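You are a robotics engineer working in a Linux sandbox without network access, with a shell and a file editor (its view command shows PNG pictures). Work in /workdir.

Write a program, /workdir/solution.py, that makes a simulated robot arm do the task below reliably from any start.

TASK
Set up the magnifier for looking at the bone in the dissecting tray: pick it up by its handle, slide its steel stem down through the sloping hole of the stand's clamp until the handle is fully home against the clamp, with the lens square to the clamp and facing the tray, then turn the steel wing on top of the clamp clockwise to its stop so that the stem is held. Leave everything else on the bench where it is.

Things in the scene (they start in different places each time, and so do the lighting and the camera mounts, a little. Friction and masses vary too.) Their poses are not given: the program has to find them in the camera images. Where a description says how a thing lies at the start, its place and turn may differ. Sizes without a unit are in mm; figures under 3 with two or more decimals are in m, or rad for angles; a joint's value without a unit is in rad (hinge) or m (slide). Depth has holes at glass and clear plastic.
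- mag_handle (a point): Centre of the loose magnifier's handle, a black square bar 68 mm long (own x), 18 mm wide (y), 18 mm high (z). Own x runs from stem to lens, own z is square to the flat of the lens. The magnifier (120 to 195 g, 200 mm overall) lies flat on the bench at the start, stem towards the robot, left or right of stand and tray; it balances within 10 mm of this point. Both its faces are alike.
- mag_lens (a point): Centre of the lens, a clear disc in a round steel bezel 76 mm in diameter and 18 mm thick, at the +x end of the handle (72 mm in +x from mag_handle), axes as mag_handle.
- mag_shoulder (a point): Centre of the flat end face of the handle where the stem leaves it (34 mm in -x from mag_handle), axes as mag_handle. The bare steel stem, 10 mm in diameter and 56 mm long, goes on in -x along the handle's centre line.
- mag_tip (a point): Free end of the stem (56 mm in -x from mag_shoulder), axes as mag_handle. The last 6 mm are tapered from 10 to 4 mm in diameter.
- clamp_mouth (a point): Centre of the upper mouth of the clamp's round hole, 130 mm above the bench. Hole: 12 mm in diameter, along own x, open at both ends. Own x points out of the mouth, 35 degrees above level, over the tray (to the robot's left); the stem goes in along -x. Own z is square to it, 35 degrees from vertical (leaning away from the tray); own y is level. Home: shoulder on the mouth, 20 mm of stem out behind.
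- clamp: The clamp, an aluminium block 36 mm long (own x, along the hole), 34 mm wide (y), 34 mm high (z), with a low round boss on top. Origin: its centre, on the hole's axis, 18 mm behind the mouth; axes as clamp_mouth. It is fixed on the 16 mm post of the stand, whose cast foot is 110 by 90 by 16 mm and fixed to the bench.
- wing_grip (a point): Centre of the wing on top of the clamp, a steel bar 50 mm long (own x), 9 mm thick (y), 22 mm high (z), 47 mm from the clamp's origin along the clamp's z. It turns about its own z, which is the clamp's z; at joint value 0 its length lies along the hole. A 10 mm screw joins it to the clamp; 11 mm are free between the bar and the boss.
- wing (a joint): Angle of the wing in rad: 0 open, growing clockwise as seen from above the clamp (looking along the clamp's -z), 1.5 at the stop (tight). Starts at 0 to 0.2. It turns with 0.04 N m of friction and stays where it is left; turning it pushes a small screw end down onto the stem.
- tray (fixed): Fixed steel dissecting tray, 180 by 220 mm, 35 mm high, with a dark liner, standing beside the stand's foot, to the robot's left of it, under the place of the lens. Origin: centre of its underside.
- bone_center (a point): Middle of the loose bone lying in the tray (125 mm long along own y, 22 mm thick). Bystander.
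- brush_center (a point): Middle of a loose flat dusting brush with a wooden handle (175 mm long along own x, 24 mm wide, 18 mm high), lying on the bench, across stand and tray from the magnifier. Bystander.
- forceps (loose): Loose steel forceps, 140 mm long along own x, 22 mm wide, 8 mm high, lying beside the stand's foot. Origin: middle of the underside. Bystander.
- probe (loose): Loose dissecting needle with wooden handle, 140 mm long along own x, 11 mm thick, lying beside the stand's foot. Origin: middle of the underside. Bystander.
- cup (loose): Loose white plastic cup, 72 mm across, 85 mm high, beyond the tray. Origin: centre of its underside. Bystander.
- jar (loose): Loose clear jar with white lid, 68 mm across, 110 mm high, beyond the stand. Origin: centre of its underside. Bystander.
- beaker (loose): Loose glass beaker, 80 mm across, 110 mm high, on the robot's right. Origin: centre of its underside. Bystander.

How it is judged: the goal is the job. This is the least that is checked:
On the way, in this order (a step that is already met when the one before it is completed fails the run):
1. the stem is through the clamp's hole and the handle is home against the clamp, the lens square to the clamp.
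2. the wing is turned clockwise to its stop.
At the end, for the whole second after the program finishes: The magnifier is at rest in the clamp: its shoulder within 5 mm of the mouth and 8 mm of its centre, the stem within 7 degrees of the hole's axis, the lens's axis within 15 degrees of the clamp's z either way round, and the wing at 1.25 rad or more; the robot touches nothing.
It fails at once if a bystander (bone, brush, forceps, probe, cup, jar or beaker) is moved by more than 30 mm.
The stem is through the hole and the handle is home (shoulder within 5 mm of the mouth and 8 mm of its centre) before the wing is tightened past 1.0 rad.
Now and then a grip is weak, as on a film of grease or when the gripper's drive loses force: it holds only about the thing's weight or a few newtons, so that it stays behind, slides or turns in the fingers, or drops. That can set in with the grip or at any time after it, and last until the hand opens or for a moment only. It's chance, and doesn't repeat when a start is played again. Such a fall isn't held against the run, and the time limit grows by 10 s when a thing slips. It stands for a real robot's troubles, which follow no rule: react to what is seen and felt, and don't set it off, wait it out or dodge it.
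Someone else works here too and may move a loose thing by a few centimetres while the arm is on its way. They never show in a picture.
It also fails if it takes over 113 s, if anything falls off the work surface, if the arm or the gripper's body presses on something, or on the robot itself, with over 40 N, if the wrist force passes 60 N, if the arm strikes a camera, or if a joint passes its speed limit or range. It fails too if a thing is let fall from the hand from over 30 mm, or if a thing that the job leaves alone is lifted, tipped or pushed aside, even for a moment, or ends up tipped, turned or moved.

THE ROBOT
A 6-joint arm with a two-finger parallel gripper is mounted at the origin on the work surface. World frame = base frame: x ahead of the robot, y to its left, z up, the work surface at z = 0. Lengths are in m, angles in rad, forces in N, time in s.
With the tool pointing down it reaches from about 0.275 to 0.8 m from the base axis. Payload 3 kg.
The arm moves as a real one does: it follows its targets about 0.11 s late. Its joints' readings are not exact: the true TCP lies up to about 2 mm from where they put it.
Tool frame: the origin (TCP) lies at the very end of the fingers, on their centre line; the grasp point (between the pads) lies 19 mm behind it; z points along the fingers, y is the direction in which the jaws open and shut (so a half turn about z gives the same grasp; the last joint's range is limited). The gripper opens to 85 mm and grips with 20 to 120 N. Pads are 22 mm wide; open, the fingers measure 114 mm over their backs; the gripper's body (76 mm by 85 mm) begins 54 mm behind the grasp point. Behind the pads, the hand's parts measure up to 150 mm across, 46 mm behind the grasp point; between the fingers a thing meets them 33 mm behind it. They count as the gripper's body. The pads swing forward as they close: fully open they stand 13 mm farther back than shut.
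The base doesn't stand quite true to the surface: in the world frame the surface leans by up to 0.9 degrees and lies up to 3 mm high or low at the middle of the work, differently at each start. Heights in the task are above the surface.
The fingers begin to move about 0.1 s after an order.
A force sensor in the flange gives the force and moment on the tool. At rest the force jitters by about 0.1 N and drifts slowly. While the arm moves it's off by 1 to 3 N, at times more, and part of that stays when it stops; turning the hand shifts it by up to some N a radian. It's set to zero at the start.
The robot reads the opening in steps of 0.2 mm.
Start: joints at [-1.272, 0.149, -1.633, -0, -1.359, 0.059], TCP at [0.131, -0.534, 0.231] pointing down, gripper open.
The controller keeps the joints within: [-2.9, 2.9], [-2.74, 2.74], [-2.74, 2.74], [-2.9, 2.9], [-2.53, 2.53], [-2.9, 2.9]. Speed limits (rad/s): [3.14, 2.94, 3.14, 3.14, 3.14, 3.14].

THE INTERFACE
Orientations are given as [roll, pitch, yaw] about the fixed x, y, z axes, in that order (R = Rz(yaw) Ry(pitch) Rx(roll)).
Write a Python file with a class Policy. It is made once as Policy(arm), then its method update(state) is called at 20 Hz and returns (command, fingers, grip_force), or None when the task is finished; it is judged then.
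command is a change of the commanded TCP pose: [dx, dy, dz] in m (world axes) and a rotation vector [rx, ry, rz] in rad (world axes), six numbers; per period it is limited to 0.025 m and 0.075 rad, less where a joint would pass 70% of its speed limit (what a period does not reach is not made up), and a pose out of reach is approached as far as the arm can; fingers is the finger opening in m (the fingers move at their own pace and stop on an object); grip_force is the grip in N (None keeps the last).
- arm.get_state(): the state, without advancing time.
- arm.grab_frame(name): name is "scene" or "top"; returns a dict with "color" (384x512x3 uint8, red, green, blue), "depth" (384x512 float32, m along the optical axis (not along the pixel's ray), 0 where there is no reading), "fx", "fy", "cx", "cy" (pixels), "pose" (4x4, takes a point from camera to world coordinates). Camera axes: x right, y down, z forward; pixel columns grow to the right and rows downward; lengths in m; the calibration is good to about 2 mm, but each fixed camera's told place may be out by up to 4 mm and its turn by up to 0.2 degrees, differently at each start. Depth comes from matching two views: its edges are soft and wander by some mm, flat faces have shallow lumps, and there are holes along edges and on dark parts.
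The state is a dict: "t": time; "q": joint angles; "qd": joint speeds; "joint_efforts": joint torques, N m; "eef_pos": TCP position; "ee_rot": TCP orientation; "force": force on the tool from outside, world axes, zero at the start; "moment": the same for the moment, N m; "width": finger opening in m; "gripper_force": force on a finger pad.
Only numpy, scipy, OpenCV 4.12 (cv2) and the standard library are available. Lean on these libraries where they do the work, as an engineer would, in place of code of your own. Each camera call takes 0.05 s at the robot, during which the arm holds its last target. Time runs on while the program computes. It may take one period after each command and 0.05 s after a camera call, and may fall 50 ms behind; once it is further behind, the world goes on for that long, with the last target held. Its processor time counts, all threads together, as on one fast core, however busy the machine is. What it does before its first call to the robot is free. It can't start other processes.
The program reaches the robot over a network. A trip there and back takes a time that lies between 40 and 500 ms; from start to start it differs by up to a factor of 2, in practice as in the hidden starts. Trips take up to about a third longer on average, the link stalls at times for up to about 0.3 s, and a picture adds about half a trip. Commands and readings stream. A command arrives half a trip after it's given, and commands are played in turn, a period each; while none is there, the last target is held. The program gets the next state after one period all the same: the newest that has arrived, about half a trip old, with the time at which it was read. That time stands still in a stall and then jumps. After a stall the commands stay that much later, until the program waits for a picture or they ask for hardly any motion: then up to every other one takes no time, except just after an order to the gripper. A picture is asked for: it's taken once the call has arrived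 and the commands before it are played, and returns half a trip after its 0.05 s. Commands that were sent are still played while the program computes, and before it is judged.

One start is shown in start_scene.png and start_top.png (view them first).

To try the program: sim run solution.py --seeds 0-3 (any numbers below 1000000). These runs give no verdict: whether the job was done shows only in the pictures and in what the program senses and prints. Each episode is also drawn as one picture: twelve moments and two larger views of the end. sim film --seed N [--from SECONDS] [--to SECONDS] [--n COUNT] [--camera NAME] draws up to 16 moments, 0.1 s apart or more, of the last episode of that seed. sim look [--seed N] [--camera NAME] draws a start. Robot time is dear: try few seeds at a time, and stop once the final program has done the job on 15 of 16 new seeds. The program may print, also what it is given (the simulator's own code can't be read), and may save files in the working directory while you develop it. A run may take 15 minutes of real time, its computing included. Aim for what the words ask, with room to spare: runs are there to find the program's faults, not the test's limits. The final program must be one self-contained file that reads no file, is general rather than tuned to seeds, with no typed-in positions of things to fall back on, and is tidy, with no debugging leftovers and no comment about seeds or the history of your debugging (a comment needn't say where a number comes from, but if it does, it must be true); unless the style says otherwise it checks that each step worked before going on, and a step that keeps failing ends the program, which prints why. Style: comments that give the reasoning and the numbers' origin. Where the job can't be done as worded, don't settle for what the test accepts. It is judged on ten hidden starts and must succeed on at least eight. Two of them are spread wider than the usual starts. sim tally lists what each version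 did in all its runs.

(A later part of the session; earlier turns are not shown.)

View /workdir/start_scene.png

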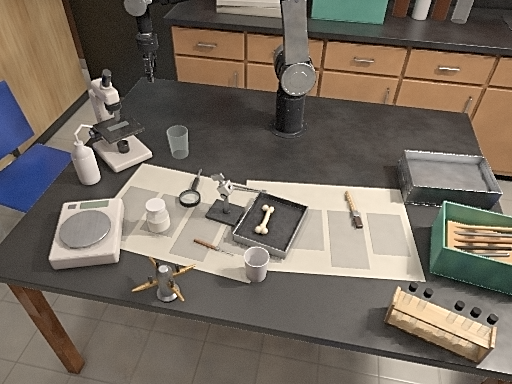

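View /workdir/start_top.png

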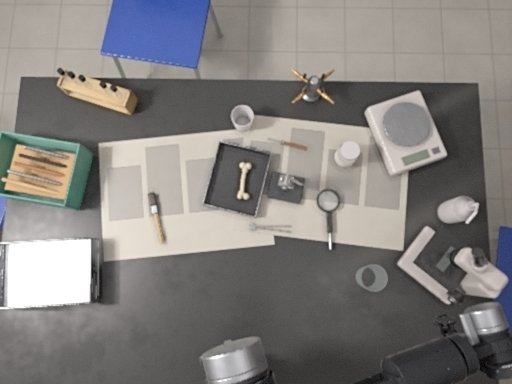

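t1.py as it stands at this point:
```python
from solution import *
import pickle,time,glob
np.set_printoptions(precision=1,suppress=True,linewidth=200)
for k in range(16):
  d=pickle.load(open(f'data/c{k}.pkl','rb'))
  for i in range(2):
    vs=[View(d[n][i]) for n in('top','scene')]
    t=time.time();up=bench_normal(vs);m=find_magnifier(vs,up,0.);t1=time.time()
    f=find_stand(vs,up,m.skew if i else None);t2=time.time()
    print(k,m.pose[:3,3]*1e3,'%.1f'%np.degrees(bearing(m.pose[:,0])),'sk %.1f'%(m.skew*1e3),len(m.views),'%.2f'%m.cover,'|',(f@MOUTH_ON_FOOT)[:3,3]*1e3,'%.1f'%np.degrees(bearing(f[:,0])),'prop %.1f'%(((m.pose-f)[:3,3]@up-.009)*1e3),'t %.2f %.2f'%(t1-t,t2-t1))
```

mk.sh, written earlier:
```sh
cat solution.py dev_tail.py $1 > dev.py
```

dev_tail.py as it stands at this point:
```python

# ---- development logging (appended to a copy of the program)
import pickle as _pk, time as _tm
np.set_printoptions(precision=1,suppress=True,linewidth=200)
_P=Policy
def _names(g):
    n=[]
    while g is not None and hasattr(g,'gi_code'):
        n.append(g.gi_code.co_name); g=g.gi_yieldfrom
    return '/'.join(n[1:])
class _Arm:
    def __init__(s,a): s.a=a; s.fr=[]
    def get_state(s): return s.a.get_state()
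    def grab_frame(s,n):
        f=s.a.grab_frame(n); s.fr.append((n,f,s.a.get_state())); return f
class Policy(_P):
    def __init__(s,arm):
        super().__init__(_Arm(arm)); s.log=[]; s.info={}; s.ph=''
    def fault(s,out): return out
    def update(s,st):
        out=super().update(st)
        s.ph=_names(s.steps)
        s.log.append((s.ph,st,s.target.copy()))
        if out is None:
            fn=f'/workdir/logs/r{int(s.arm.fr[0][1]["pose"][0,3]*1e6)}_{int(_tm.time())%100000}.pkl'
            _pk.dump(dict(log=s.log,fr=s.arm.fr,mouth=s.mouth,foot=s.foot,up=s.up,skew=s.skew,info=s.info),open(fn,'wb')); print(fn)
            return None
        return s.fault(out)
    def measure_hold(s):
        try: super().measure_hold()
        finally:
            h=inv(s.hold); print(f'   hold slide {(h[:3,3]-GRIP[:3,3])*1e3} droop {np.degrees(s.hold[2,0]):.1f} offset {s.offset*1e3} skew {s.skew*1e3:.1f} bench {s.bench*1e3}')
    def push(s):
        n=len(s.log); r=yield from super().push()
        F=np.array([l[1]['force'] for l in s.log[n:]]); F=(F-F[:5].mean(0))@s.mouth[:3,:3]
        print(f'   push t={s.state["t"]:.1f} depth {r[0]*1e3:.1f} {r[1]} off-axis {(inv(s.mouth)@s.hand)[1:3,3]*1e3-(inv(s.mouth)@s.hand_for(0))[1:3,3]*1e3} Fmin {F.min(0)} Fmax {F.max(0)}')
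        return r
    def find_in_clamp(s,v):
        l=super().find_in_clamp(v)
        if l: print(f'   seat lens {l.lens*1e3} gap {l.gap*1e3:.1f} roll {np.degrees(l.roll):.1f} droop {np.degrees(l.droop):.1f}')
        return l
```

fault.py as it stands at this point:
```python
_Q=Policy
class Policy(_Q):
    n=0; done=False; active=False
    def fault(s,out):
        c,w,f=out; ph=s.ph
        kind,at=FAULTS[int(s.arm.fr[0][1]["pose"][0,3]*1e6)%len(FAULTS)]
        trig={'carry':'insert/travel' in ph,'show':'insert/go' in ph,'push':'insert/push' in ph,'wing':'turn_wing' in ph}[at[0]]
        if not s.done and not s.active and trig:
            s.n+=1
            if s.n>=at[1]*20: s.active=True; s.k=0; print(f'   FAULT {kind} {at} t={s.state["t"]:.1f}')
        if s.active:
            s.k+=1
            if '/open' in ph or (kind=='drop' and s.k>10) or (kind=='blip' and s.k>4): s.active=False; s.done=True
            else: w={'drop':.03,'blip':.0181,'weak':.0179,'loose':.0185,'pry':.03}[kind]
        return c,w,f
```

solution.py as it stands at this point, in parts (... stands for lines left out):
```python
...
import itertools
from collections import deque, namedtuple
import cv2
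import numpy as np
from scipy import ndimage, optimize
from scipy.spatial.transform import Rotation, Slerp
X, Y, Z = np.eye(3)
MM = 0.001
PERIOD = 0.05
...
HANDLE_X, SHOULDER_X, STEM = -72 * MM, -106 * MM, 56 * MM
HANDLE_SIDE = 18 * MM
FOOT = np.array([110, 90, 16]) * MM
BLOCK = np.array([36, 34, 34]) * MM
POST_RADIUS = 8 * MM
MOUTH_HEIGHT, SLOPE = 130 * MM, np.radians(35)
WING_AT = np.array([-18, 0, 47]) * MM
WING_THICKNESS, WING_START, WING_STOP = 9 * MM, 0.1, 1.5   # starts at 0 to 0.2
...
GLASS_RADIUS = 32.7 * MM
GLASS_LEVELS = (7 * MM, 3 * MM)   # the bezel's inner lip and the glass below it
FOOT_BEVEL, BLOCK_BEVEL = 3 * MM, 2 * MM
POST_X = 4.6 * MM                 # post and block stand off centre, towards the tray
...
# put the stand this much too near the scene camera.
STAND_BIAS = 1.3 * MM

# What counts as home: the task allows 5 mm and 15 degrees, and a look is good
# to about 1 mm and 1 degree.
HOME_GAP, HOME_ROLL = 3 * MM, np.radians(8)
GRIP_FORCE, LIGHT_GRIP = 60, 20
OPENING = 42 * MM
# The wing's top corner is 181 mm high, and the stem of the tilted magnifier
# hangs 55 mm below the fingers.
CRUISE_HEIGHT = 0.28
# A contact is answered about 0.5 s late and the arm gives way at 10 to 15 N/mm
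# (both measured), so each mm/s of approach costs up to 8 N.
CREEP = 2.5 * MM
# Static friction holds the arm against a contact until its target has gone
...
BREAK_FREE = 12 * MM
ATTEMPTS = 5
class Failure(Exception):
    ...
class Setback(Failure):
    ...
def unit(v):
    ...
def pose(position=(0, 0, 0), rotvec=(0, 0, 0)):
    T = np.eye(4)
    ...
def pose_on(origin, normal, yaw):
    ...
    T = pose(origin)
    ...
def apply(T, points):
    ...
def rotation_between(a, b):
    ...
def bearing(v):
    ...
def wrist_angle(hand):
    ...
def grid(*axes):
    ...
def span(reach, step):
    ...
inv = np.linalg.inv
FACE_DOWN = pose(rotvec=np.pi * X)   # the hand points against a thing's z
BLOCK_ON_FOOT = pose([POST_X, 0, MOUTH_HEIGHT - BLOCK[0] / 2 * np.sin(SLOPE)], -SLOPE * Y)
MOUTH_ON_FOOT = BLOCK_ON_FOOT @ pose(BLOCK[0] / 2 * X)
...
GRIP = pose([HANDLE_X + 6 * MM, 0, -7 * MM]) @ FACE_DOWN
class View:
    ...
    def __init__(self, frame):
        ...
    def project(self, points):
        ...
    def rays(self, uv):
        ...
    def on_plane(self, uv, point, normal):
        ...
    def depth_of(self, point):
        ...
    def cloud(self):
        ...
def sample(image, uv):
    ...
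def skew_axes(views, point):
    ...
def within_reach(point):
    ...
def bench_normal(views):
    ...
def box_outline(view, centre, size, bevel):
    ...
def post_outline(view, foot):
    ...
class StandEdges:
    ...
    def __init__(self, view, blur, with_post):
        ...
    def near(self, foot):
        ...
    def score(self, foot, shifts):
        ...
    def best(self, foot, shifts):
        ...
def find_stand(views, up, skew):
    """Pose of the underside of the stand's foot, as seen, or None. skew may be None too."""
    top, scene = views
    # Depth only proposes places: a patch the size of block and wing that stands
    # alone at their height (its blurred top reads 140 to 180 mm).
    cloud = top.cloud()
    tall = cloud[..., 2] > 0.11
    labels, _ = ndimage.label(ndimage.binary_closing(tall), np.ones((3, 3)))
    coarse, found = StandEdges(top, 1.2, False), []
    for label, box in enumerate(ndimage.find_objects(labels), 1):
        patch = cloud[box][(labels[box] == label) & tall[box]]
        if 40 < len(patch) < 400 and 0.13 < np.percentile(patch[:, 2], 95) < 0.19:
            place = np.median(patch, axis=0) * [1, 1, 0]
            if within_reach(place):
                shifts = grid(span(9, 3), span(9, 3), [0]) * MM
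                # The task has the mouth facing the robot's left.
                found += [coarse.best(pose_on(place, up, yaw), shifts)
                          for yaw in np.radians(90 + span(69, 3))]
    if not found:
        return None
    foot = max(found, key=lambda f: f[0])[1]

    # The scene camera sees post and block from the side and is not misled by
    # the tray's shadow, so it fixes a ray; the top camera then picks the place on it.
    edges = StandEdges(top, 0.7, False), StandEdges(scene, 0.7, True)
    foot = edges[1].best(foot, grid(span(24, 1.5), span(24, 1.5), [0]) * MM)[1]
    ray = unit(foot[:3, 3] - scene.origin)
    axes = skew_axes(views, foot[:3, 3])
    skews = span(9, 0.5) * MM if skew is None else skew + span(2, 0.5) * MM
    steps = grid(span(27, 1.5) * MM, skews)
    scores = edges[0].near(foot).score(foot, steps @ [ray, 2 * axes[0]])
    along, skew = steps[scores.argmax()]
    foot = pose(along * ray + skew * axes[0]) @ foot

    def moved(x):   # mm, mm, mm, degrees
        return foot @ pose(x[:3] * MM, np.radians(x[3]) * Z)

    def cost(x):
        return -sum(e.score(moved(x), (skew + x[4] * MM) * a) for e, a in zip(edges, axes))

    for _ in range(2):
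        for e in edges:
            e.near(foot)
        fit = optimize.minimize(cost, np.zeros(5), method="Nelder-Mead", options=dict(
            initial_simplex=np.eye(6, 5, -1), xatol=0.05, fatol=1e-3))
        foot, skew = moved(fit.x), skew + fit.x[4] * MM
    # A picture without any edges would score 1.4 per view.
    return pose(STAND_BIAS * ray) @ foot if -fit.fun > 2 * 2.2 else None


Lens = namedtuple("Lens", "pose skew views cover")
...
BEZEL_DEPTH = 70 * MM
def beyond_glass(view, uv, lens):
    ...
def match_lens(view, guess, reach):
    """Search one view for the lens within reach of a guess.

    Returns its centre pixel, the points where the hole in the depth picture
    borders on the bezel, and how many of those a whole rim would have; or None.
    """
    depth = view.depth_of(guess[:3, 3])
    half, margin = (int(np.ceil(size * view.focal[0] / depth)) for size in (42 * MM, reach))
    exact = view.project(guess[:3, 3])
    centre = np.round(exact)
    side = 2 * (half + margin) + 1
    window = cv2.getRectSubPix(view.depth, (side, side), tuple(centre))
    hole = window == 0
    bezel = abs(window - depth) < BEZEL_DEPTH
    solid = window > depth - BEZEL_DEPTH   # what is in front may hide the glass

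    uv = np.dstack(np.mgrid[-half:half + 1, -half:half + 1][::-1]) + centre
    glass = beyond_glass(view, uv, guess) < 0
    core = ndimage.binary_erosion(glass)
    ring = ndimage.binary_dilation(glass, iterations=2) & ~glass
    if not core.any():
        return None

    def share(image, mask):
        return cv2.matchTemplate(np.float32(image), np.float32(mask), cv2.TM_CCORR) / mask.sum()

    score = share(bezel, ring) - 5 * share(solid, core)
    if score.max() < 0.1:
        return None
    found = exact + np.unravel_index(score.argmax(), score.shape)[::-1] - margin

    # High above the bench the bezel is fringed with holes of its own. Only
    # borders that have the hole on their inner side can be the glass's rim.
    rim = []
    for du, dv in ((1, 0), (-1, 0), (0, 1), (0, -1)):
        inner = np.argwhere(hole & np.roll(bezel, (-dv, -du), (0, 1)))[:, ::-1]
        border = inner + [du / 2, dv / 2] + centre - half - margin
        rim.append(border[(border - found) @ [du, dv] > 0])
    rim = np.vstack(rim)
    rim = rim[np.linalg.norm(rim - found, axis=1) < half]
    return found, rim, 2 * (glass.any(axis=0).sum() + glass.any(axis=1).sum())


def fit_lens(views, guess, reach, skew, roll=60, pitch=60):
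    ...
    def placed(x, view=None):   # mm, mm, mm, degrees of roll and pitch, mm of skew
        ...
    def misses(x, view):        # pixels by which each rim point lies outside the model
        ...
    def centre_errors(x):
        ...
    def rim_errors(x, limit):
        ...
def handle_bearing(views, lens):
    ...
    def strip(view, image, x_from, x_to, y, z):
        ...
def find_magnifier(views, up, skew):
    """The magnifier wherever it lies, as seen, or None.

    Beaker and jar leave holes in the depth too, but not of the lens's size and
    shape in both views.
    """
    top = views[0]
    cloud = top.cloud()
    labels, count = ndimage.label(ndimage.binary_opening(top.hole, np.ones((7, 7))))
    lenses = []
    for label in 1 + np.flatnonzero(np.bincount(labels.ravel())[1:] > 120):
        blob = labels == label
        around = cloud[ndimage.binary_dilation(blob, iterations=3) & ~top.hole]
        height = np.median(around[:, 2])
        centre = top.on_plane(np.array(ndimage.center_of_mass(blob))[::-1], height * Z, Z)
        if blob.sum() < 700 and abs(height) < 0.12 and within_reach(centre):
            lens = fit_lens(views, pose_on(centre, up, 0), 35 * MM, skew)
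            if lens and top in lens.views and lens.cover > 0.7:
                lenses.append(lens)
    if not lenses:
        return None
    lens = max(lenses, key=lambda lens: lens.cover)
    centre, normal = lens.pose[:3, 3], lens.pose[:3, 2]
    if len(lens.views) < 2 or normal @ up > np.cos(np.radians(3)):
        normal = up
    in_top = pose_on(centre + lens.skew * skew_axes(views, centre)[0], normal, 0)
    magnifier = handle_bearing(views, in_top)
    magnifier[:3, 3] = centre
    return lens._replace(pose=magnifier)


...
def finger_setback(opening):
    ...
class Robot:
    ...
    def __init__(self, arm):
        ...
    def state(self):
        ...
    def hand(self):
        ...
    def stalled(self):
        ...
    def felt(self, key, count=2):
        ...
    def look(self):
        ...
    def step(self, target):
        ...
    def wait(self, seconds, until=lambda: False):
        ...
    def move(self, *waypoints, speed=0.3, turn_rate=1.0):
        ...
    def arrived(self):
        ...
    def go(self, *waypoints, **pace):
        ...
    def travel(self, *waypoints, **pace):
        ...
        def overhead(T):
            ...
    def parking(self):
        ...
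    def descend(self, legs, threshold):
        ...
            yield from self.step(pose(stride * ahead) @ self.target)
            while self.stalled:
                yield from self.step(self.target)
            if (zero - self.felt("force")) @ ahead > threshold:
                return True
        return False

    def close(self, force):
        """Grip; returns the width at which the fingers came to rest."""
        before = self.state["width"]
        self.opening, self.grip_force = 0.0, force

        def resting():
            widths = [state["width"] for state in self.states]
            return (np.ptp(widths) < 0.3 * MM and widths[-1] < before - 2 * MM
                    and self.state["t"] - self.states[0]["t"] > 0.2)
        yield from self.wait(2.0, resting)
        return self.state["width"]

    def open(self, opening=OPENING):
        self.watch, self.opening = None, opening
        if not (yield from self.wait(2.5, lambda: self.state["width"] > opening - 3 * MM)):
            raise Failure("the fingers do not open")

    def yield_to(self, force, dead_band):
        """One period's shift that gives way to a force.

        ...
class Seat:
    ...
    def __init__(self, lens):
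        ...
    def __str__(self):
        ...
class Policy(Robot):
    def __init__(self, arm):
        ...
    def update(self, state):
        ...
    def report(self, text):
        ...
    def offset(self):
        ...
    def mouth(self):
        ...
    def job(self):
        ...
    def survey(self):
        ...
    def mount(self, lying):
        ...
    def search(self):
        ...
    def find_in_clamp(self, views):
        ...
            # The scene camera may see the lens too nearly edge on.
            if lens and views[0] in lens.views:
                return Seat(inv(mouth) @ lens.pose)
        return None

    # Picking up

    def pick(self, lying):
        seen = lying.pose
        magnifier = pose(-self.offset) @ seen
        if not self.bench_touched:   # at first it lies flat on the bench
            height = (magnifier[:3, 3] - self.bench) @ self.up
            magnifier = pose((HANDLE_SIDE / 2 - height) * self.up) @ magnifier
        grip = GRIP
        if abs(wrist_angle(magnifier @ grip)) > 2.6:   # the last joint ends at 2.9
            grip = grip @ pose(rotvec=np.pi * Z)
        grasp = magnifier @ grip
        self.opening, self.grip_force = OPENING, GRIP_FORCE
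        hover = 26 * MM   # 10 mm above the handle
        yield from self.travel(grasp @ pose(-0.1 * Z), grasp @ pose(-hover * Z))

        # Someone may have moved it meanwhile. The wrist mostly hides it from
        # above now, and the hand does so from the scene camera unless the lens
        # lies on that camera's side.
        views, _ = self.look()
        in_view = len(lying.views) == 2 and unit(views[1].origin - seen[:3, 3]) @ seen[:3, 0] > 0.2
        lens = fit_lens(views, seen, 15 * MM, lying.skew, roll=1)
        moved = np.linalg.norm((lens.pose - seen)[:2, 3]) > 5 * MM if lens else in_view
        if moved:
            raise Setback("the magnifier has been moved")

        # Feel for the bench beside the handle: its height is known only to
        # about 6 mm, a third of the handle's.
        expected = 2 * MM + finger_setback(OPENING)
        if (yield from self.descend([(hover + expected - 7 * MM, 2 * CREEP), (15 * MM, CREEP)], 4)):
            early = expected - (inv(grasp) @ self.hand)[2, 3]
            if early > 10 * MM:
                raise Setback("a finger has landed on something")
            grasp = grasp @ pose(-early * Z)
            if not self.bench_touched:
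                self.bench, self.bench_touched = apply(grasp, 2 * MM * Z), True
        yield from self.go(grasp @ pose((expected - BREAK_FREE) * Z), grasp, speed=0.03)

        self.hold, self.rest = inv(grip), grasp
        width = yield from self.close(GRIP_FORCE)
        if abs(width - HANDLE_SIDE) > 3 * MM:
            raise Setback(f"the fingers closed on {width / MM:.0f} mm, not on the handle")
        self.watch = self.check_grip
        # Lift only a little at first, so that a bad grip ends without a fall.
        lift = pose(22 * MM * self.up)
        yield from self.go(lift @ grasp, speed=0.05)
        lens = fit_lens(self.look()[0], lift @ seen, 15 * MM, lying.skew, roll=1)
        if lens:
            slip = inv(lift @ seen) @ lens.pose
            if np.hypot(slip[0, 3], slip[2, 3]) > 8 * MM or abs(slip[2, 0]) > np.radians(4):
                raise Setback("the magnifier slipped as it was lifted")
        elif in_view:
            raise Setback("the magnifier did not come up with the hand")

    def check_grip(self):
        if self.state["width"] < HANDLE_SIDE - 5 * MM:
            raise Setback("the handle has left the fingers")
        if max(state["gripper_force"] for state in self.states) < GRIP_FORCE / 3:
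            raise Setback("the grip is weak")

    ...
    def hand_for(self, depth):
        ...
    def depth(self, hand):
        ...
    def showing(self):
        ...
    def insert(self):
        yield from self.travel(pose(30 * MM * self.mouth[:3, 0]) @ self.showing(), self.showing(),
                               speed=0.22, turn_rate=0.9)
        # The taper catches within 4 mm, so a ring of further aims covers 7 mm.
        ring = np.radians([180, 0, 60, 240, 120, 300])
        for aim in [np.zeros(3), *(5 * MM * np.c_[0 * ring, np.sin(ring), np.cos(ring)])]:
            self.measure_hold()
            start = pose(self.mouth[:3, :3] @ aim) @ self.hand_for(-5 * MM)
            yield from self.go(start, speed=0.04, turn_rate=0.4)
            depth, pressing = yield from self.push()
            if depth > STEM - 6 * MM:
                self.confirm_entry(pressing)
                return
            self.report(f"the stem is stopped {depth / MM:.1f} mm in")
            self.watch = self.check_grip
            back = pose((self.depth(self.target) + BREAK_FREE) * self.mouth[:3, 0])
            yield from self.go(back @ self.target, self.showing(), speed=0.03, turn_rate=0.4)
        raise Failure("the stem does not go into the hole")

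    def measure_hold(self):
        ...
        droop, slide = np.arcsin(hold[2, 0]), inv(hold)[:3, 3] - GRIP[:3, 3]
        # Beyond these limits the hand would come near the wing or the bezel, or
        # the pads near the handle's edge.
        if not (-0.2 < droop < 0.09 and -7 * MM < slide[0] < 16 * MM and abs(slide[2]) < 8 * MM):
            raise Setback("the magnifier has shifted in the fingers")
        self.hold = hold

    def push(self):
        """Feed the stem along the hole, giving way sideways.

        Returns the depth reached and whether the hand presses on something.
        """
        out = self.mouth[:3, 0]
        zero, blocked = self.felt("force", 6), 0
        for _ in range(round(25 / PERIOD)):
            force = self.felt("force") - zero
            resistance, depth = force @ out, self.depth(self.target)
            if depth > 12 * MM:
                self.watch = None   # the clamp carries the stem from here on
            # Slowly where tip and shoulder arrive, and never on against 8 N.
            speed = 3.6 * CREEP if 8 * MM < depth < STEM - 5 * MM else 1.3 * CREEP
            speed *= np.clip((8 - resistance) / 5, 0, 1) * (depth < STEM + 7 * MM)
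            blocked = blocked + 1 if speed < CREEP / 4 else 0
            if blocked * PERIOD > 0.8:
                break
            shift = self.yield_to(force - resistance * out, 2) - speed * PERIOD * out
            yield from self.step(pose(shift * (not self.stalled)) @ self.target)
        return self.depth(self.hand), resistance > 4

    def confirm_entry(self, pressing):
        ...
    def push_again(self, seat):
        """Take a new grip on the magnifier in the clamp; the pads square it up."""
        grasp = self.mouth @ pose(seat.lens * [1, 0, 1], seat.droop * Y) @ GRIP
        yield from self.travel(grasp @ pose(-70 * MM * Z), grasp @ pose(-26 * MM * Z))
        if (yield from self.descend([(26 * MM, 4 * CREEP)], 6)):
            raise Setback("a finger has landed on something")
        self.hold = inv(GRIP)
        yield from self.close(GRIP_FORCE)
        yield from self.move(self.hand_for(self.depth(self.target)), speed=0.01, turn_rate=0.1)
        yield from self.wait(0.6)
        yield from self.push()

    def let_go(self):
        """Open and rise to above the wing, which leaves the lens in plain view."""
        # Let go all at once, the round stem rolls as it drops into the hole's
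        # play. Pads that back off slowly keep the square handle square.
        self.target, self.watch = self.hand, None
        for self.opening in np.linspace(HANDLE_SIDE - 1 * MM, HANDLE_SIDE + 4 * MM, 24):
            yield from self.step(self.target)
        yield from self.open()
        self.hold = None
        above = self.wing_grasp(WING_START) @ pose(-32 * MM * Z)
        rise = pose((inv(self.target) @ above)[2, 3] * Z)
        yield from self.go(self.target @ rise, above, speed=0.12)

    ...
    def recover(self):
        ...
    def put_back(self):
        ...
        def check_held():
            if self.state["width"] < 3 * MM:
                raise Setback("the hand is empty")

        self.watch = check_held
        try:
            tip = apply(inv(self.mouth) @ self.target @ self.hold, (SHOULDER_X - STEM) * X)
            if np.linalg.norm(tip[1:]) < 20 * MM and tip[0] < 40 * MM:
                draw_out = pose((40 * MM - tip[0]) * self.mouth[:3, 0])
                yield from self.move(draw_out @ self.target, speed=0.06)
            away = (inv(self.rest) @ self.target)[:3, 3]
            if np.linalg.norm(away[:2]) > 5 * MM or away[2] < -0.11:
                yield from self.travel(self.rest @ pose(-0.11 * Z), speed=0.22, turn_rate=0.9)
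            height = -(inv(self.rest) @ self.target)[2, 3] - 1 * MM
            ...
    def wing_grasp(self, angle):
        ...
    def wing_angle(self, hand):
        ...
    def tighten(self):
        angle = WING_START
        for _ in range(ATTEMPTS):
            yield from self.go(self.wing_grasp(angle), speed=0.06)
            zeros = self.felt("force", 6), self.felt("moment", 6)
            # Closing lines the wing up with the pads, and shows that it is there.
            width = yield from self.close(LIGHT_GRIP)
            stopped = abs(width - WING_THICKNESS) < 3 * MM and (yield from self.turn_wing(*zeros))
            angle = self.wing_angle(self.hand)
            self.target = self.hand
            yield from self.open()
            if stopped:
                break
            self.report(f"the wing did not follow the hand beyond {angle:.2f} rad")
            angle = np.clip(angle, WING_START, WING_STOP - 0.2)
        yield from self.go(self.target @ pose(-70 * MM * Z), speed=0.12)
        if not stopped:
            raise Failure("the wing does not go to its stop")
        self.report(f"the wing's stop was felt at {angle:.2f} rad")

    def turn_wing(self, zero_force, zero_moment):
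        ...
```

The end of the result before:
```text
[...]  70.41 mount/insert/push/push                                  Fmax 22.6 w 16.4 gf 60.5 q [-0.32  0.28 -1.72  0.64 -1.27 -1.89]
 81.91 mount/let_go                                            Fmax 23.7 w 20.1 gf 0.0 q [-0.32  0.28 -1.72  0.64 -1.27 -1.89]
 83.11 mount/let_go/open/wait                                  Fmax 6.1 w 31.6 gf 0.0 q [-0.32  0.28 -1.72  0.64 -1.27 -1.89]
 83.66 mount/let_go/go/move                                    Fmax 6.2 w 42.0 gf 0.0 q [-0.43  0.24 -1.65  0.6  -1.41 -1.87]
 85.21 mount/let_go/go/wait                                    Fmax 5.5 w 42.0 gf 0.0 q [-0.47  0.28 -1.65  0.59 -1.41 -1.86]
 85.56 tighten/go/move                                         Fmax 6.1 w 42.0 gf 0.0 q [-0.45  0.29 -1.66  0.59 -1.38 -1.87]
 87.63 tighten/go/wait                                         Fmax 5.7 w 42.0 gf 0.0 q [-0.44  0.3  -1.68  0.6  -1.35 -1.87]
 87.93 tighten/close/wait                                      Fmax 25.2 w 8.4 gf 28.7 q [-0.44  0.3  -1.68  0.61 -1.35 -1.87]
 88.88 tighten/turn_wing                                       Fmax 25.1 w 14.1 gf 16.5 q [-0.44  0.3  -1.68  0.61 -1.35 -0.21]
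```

```bash
cd /workdir; python3 - <<'E'
s=open('solution.py').read()
def rep(a,b):
    global s
    assert s.count(a)==1,(s.count(a),a)
    s=s.replace(a,b)
rep('''        self.hold = inv(GRIP)
        yield from self.close(GRIP_FORCE)
        yield from self.move(self.hand_for(self.depth(self.target)), speed=0.01, turn_rate=0.1)
        yield from self.wait(0.6)
        yield from self.push()
''','''        self.hold = inv(GRIP)
        # In a light grip the handle can turn as the hole takes the droop out of
        # it, at the price of some more friction.
        yield from self.close(LIGHT_GRIP)
        yield from self.push(limit=14)
''')
rep('''    def push(self):
        """Feed the stem along the hole, giving way sideways.
''','''    def push(self, limit=8):
        """Feed the stem along the hole, giving way sideways, until limit N resist.
''')
rep("            # Slowly where tip and shoulder arrive, and never on against 8 N.\n","            # Slowly where tip and shoulder arrive.\n")
rep("speed = 3.6 * CREEP","speed = 4 * CREEP")
rep("np.clip((8 - resistance) / 5, 0, 1)","np.clip((limit - resistance) / 5, 0, 1)")
rep("if blocked * PERIOD > 0.8:","if blocked * PERIOD > 0.6:")
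open('solution.py','w').write(s)
t=open('dev_tail.py').read()
t=t.replace("def push(s):","def push(s,**k):").replace("super().push()","super().push(**k)")
t=t.replace("        if out is None:\n","        if out is None or (st['t']>111 and not s.info):\n            s.info['late']=1\n").replace("            return None\n        return s.fault","            if out is None: return None\n        return s.fault")
open('dev_tail.py','w').write(t)
E
sh mk.sh; sim run dev.py --seeds 13
```

```text
seed 13: ran (66.91 s, 0.89 s of it while the program computed)
  peaks (forces smoothed over 0.04 s; joint_speed as a share of its limit): {'wrist_N': 33.17, 'joint_speed': 0.25}; upsets: ['magnifier was moved 32 mm at 4.3 s']
  printed:
      7.1 s: the magnifier has been moved
       hold slide [0.5 0.  3.8] droop -0.0 offset [ 1.9 -0.5  4.7] skew 0.7 bench [ 401.5 -337.9    0.8]
       push t=49.5 depth 56.5 True off-axis [-1.2 -0.7] Fmin [-0.8 -4.9 -5.1] Fmax [15.4  1.7  3.1]
       seat lens [105.8   1.1  -9.6] gap -0.0 roll -1.8 droop 3.2
     64.0 s: the wing's stop was felt at 1.52 rad
       seat lens [106.2   1.7  -6.8] gap 0.2 roll -1.7 droop 1.8
     65.3 s: done: shoulder 0.2 mm from the mouth, lens -1.7 degrees from square
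    /workdir/logs/r326015_23068.pkl
seed 13 drawn, picture: /workdir/pics/film_40_13.png
1 run
```

```bash
cd /workdir; cat > t5.py <<'E'
from solution import *
import pickle,sys
np.set_printoptions(precision=1,suppress=True,linewidth=200)
tiles=[]
for fn in sys.argv[1:]:
    d=pickle.load(open(fn,'rb'));fr=d['fr'];vs=[View(fr[j][1]) for j in(0,1)]
    m=find_magnifier(vs,d['up'],0.);print('start skew',m.skew*1e3,'late',d['skew']*1e3)
    for sk in (None,m.skew,d['skew']):
        f=find_stand(vs,d['up'],sk);print(sk,(f@MOUTH_ON_FOOT)[:3,3]*1e3,np.degrees(bearing(f[:,0])))
    f=pose(-STAND_BIAS*unit(f[:3,3]-vs[1].origin))@f
    for v,a,p in zip(vs,skew_axes(vs,f[:3,3]),(0,1)):
        T=pose(a*d['skew'])@f;E=StandEdges(v,.7,p).near(T)
        u,w=v.project(T[:3,3]+[0,0,.075]).astype(int); off=np.array([u-28,w-35])
        img=cv2.cvtColor(cv2.resize(v.grey[w-35:w+35,u-28:u+28].astype(np.uint8),None,fx=9,fy=9,interpolation=cv2.INTER_CUBIC),8)
        for q in v.project(apply(T,E.points)): cv2.circle(img,tuple(((q-off+.5)*9).astype(int)),1,(0,0,255),-1)
        tiles.append(img)
cv2.imwrite('pics/l.png',np.hstack(tiles))
E
python3 t5.py logs/r326015_23068.pkl logs/r283659_22656.pkl; ls logs; sim film --seed 13 --help >/dev/null
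```

View /workdir/pics/l.png

```text
start skew 0.06171939693503079 late 0.7430211115958457
None [626.4 -71.5 135.3] 73.84932464191337
6.17193969350308e-05 [626.4 -71.4 135.4] 73.88201614331088
0.0007430211115958457 [626.5 -71.4 135.4] 73.79889893981657
start skew 1.8877272265456608 late 1.5816881800264717
None [545.2 -25.4 126.6] 72.69765277781269
0.0018877272265456608 [545.2 -25.4 126.6] 72.65033076353188
0.0015816881800264717 [545.2 -25.4 126.5] 72.68347780144768
r280559_22852.pkl
r283659_22656.pkl
r289272_22951.pkl
r292525_22524.pkl
r296707_22471.pkl
r300256_22545.pkl
r301082_22463.pkl
r308116_22743.pkl
r313413_22768.pkl
r317307_22465.pkl
r319357_22464.pkl
r326015_23068.pkl
```

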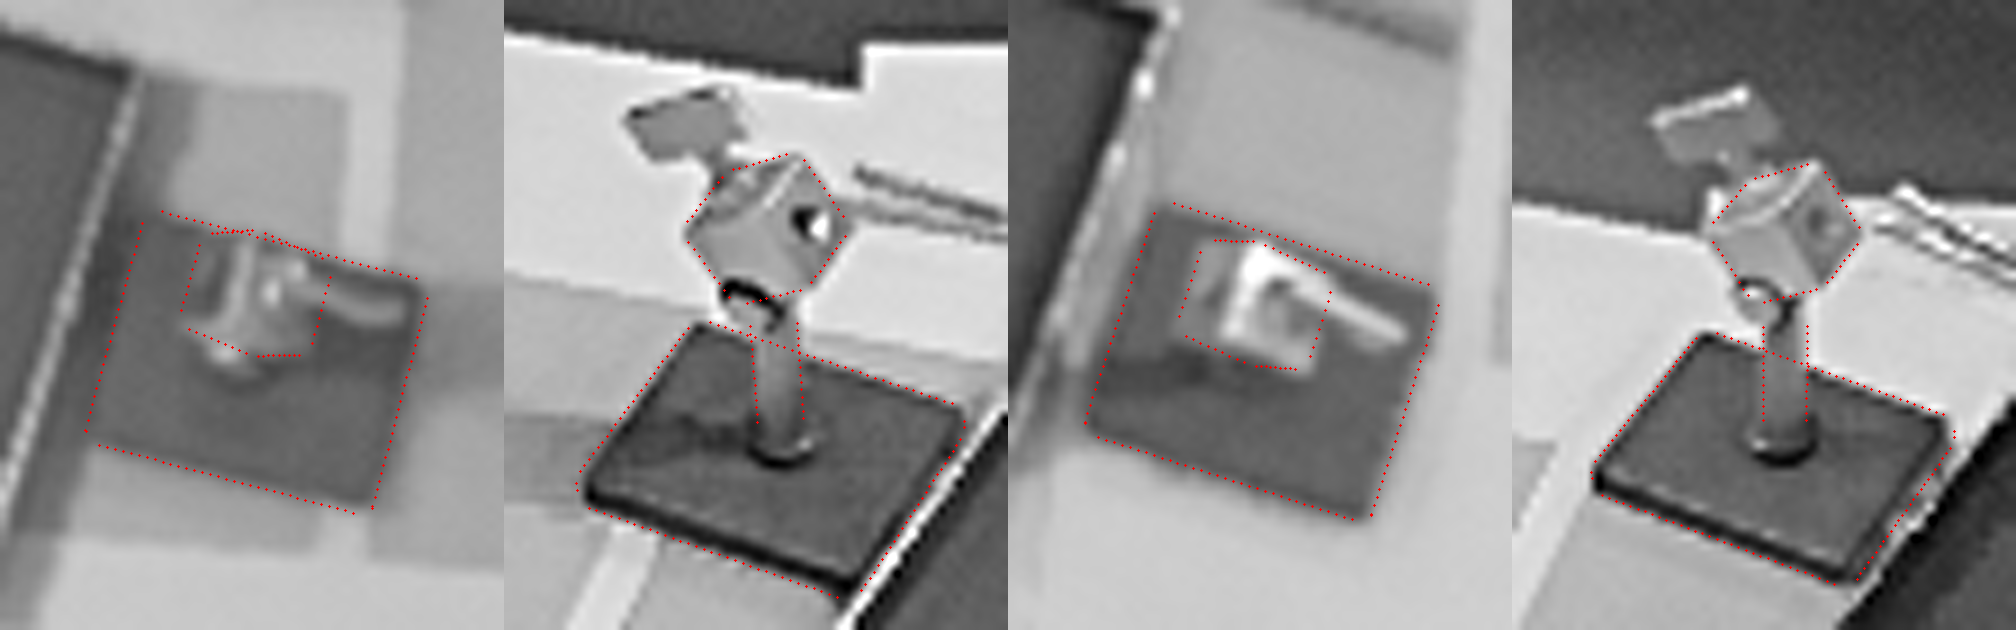

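```bash
cd /workdir; python3 - <<'E'
s=open('solution.py').read()
def rep(a,b):
    global s
    assert s.count(a)==1,(s.count(a),a)
    s=s.replace(a,b)
rep('''    def close(self, force):
        """Grip; returns the width at which the fingers came to rest."""
        before = self.state["width"]
        self.opening, self.grip_force = 0.0, force

        def resting():
            widths = [state["width"] for state in self.states]
            return (np.ptp(widths) < 0.3 * MM and widths[-1] < before - 2 * MM
''','''    def ease_fingers(self, start, end, seconds):
        for opening in np.linspace(start, end, round(seconds / PERIOD)):
            self.opening = opening
            yield from self.step(self.target)

    def close(self, size, force):
        """Grip a bar of this size; returns the width at which the fingers rest.

        Snapped shut, the pads lock the bar about a degree askew by friction,
        which is 3 mm at the stem's tip. Met slowly, it lines up first.
        """
        before = self.state["width"]
        self.grip_force = force
        yield from self.ease_fingers(size + 4 * MM, size - 1 * MM, 1.0)
        self.opening = 0.0

        def resting():
            widths = [state["width"] for state in self.states]
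            return (np.ptp(widths) < 0.3 * MM and widths[-1] < before - 2 * MM
''')
rep("self.close(GRIP_FORCE)","self.close(HANDLE_SIDE, GRIP_FORCE)")
rep("        yield from self.close(LIGHT_GRIP)\n        yield from self.push","        yield from self.close(HANDLE_SIDE, LIGHT_GRIP)\n        yield from self.push")
rep("width = yield from self.close(LIGHT_GRIP)","width = yield from self.close(WING_THICKNESS, LIGHT_GRIP)")
rep('''        for self.opening in np.linspace(HANDLE_SIDE - 1 * MM, HANDLE_SIDE + 4 * MM, 24):
            yield from self.step(self.target)
''','''        yield from self.ease_fingers(HANDLE_SIDE - 1 * MM, HANDLE_SIDE + 4 * MM, 1.2)
''')
rep('''    def open(self, opening=OPENING):
        self.watch, self.opening = None, opening
        if not (yield from self.wait(2.5, lambda: self.state["width"] > opening - 3 * MM)):''','''    def open(self):
        self.watch, self.opening = None, OPENING
        if not (yield from self.wait(2.5, lambda: self.state["width"] > OPENING - 3 * MM)):''')
# hole search
rep('''        # The taper catches within 4 mm, so a ring of further aims covers 7 mm.
        ring = np.radians([180, 0, 60, 240, 120, 300])
        for aim in [np.zeros(3), *(5 * MM * np.c_[0 * ring, np.sin(ring), np.cos(ring)])]:
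            self.measure_hold()
            start = pose(self.mouth[:3, :3] @ aim) @ self.hand_for(-5 * MM)
''','''        # The taper catches within 4 mm, so aims 5 mm apart leave no gaps.
        aims = sorted(grid([0], (0, -5, 5), (0, -5, 5)) * MM, key=np.linalg.norm)
        for count, aim in enumerate(aims):
            # A first miss may mean a slip, and so may a run of them.
            if count in (0, 1, 5):
                yield from self.go(self.showing(), speed=0.04, turn_rate=0.4)
                self.measure_hold()
            start = pose(self.mouth[:3, :3] @ aim) @ self.hand_for(-5 * MM)
''')
rep("yield from self.go(back @ self.target, self.showing(), speed=0.03, turn_rate=0.4)","yield from self.move(back @ self.target, speed=0.03)")
rep('''            if count in (0, 1, 5):
                yield from self.go(self.showing(), speed=0.04, turn_rate=0.4)
                self.measure_hold()
''','''            if count in (1, 5):
                yield from self.go(self.showing(), speed=0.04, turn_rate=0.4)
                self.measure_hold()
''')
rep('''                               speed=0.22, turn_rate=0.9)
        # The taper''','''                               speed=0.22, turn_rate=0.9)
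        self.measure_hold()
        # The taper''')
# picking
a=s.index("    def pick(self, lying):"); b=s.index("        self.hold, self.rest = inv(grip), grasp")
s=s[:a]+'''    def pick(self, lying):
        seen = lying.pose
        magnifier = pose(-self.offset) @ seen
        if magnifier[:3, 2] @ self.up < np.cos(np.radians(35)):
            raise Failure("the magnifier lies too steeply to be gripped from above")
        # It starts flat on the bench, and may be so again near where that was felt.
        excess = (magnifier[:3, 3] - self.bench) @ self.up - HANDLE_SIDE / 2
        familiar = (self.bench_touched and abs(excess) < 3 * MM
                    and np.linalg.norm((magnifier @ GRIP)[:3, 3] - self.bench) < 60 * MM)
        if familiar or not self.bench_touched:
            magnifier = pose(-excess * self.up) @ magnifier
        grip = GRIP
        if abs(wrist_angle(magnifier @ grip)) > 2.6:   # the last joint ends at 2.9
            grip = grip @ pose(rotvec=np.pi * Z)
        grasp = magnifier @ grip
        self.opening, self.grip_force = OPENING, GRIP_FORCE
        yield from self.travel(grasp @ pose(-0.1 * Z), grasp @ pose(-HOVER * Z))

        # Someone may have moved it meanwhile. The wrist mostly hides it from
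        # above now, and the hand does so from the scene camera unless the lens
        # lies on that camera's side.
        views, _ = self.look()
        in_view = len(lying.views) == 2 and unit(views[1].origin - seen[:3, 3]) @ seen[:3, 0] > 0.2
        lens = fit_lens(views, seen, 15 * MM, lying.skew, roll=1)
        moved = np.linalg.norm((lens.pose - seen)[:2, 3]) > 5 * MM if lens else in_view
        if moved:
            raise Setback("the magnifier has been moved")

        if not familiar:
            grasp = yield from self.feel_for_bench(grasp)
        elif (yield from self.descend([(HOVER, 2 * CREEP)], 4)):
            raise Setback("a finger has landed on something")

'''+s[b:]
rep('''    def check_grip(self):''','''    def feel_for_bench(self, grasp):
        """Lower the open fingers onto what the handle lies on, and back to the grasp.

        That height is known only to about 6 mm, a third of the handle's.
        Returns the corrected grasp.
        """
        expected = 2 * MM + finger_setback(OPENING)
        if (yield from self.descend([(HOVER + expected - 6 * MM, 2 * CREEP), (14 * MM, CREEP)], 4)):
            early = expected - (inv(grasp) @ self.hand)[2, 3]
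            if early > 10 * MM:
                raise Setback("a finger has landed on something")
            grasp = grasp @ pose(-early * Z)
            if not self.bench_touched:
                self.bench, self.bench_touched = apply(grasp, 2 * MM * Z), True
        yield from self.go(grasp @ pose((expected - BREAK_FREE) * Z), grasp, speed=0.03)
        return grasp

    def check_grip(self):''')
rep('''OPENING = 42 * MM
''','''OPENING = 42 * MM   # 12 mm to spare on either side of the handle
HOVER = 23 * MM     # above the grasp: the open fingertips clear the handle by 9 mm
''')
rep("grasp @ pose(-26 * MM * Z))\n        if (yield from self.descend([(26 * MM, 4 * CREEP)], 6)):","grasp @ pose(-HOVER * Z))\n        if (yield from self.descend([(HOVER, 3 * CREEP)], 6)):")
# tilted lenses
rep('''        if blob.sum() < 700 and abs(height) < 0.12 and within_reach(centre):
            lens = fit_lens(views, pose_on(centre, up, 0), 35 * MM, skew)
            if lens and top in lens.views and lens.cover > 0.7:
                lenses.append(lens)
''','''        if blob.sum() > 700 or abs(height) > 0.12 or not within_reach(centre):
            continue
        # After a fall it may lie propped up. The blob's shape then gives the
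        # tilt, all but its sign.
        spots = top.on_plane(np.argwhere(blob)[:, ::-1], centre, unit(top.origin - centre))
        variances, axes = np.linalg.eigh(np.cov(spots.T))
        tilt = np.arccos(np.sqrt(variances[1] / variances[2]))
        for normal in [up, *Rotation.from_rotvec(np.outer([tilt, -tilt], axes[:, 2]))
                       .apply(unit(top.origin - centre))]:
            lens = fit_lens(views, pose_on(centre, normal, 0), 35 * MM, skew)
            if lens and top in lens.views and lens.cover > 0.7:
                lenses.append(lens)
                if lens.cover > 1.7:   # nearly the whole rim in both views
                    break
''')
open('solution.py','w').write(s)
E
OMP_NUM_THREADS=1 python3 t1.py | awk 'NR%2==0'; cat > t6.py <<'E'
from solution import *
import pickle,sys
np.set_printoptions(precision=1,suppress=True,linewidth=200)
# tip error on entry, from where the hand was and how hard the hole pushed back
for fn in sys.argv[1:]:
    d=pickle.load(open(fn,'rb'));M=d['mouth']
    g=[list(g) for k,g in itertools.groupby(d['log'],key=lambda l:'insert/push' in l[0]) if k]
    if not g: continue
    g=g[-1];P=apply(inv(M),np.array([l[1]['eef_pos'] for l in g]))*1e3;F=np.array([l[1]['force'] for l in g])@M[:3,:3];F-=F[:8].mean(0)
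    dep=P[-1,0]+56-P[:,0]
    print(fn,*[f'| {(P[m,1:].mean(0)-P[4:10,1:].mean(0))} F {F[m].mean(0)}' for a,b in((7,13),(25,35),(46,52)) if (m:=(dep>a)&(dep<b)).any()])
E
python3 t6.py logs/r*.pkl
```

```text
0 [497.5 386.3   1.8] 8.5 sk 1.6 2 2.00 | [538.7 -15.6 122.4] 90.4 prop -0.3 t 0.25 0.21
1 [ 530.1 -437.4    7.1] -26.5 sk -2.0 2 1.99 | [ 570.7 -128.7  132.3] 70.1 prop -0.8 t 0.23 0.22
2 [ 569.6 -256.2    9.3] -21.5 sk -0.6 2 1.97 | [536.1 -51.3 132.9] 68.7 prop -1.0 t 0.22 0.20
3 [635.8 298.7   5.8] 28.5 sk -1.7 2 1.97 | [ 595.3 -220.9  124.2] 81.7 prop 1.6 t 0.20 0.13
4 [632.  327.4  15.5] 12.0 sk -2.7 2 1.99 | [446.4 -74.  131.1] 74.0 prop -0.5 t 0.25 0.14
5 [ 632.  -191.3    7.1] 17.5 sk 1.9 2 1.97 | [545.2 -25.4 126.5] 72.7 prop -0.9 t 0.24 0.11
6 [566.7 403.6   0.7] 31.5 sk 1.6 2 2.00 | [ 469.7 -224.2  123.9] 69.4 prop 0.9 t 0.16 0.17
7 [ 515.4 -232.     4.7] 20.5 sk 1.4 2 1.97 | [526.7  17.2 128.7] 75.8 prop 0.0 t 0.18 0.18
8 [604.4 210.3  -0.4] -14.0 sk -0.7 2 1.93 | [468.7 -91.7 122.3] 86.8 prop -0.0 t 0.19 0.12
9 [587.4 292.1   6. ] 23.0 sk -1.7 2 1.96 | [ 475.9 -186.5  126.3] 72.3 prop -1.9 t 0.23 0.17
10 [ 611.6 -233.7    9.7] 4.0 sk 0.6 2 1.93 | [478.9 -51.3 133.8] 77.6 prop -1.8 t 0.22 0.13
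11 [621.3 243.7   6.6] 1.0 sk -0.9 2 2.01 | [601.  -63.9 129.2] 88.5 prop -0.4 t 0.24 0.15
12 [471.9 352.9   7.7] 18.0 sk -2.0 2 1.91 | [437.8 -22.  124. ] 69.8 prop 0.3 t 0.21 0.15
13 [ 513.1 -377.8   12.9] 8.0 sk -1.2 2 2.01 | [ 587.5 -169.8  133.7] 86.4 prop -1.6 t 0.23 0.18
14 [526.2 186.7  16. ] -25.5 sk -1.2 2 1.95 | [ 537.8 -140.8  137.4] 71.0 prop 0.6 t 0.20 0.19
15 [ 485.  -304.8   14.7] 4.5 sk 0.1 2 2.03 | [626.3 -71.5 135.3] 73.8 prop 0.7 t 0.21 0.20
logs/r280559_22852.pkl | [-0.2  0. ] F [ 0.2 -0.5  0.4] | [ 0.1 -0. ] F [ 0.5 -0.   0.3] | [ 0.3 -0.1] F [ 0.2 -0.3  2.5]
logs/r283659_22656.pkl | [ 0.8 -0.4] F [ 0.3  5.3 -2.2] | [ 1.4 -0.7] F [ 0.1  2.6 -1.2] | [ 1.5 -0.9] F [-0.3  1.6 -0.5]
logs/r289272_22951.pkl | [ 0.2 -0.2] F [-0.3 -0.6  0.8] | [ 0.1 -0.2] F [ 0.6 -0.1  1.9] | [ 0.1 -0.2] F [ 1.  -0.3  1.9]
logs/r292525_22524.pkl | [-0.   0.2] F [ 0.4 -1.   0. ] | [0.1 0.2] F [ 0.5 -1.5  0.2] | [0.  0.2] F [ 0.6 -0.7  1.9]
logs/r296707_22471.pkl | [0.1 0. ] F [ 0.3 -0.   0.3] | [-0.  0.] F [ 0.3 -0.3  0.2] | [-0.1  0. ] F [ 0.5 -0.   0.7]
logs/r300256_22545.pkl | [ 0.4 -0.3] F [ 1.  -4.6  2.1] | [-0.6  0.5] F [-0.  -0.3  0.7] | [-0.8  0.5] F [0.5 0.1 1.5]
logs/r301082_22463.pkl | [ 0.4 -0.3] F [1.5 5.  0. ] | [ 1.4 -0.1] F [ 0.6  0.9 -0.6] | [ 1.3 -0.2] F [0.6 2.  0.2]
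logs/r313413_22768.pkl | [0.7 0.2] F [1.6 2.7 1.4] | [1.1 0.4] F [1.  1.5 1. ] | [1.1 0.6] F [1.5 0.9 2.9]
logs/r317307_22465.pkl | [-0.6  1.2] F [ 0.6 -0.6  0.1] | [-0.1  1.2] F [ 0.7 -0.4  0.4] | [-0.5  1.3] F [ 0.8 -0.6  2.8]
logs/r319357_22464.pkl | [-0.1 -0. ] F [ 0.8 -0.4  0.3] | [0.3 0. ] F [ 0.9 -1.   0.1] | [ 0.2 -0.1] F [ 0.8 -0.7  0.6]
logs/r326015_23068.pkl | [ 0.  -0.3] F [ 1.7 -3.9 -4.2] | [-0.8 -1.2] F [ 0.6 -1.1 -1.4] | [-1.  -1.3] F [ 0.6 -1.4 -0.7]
```

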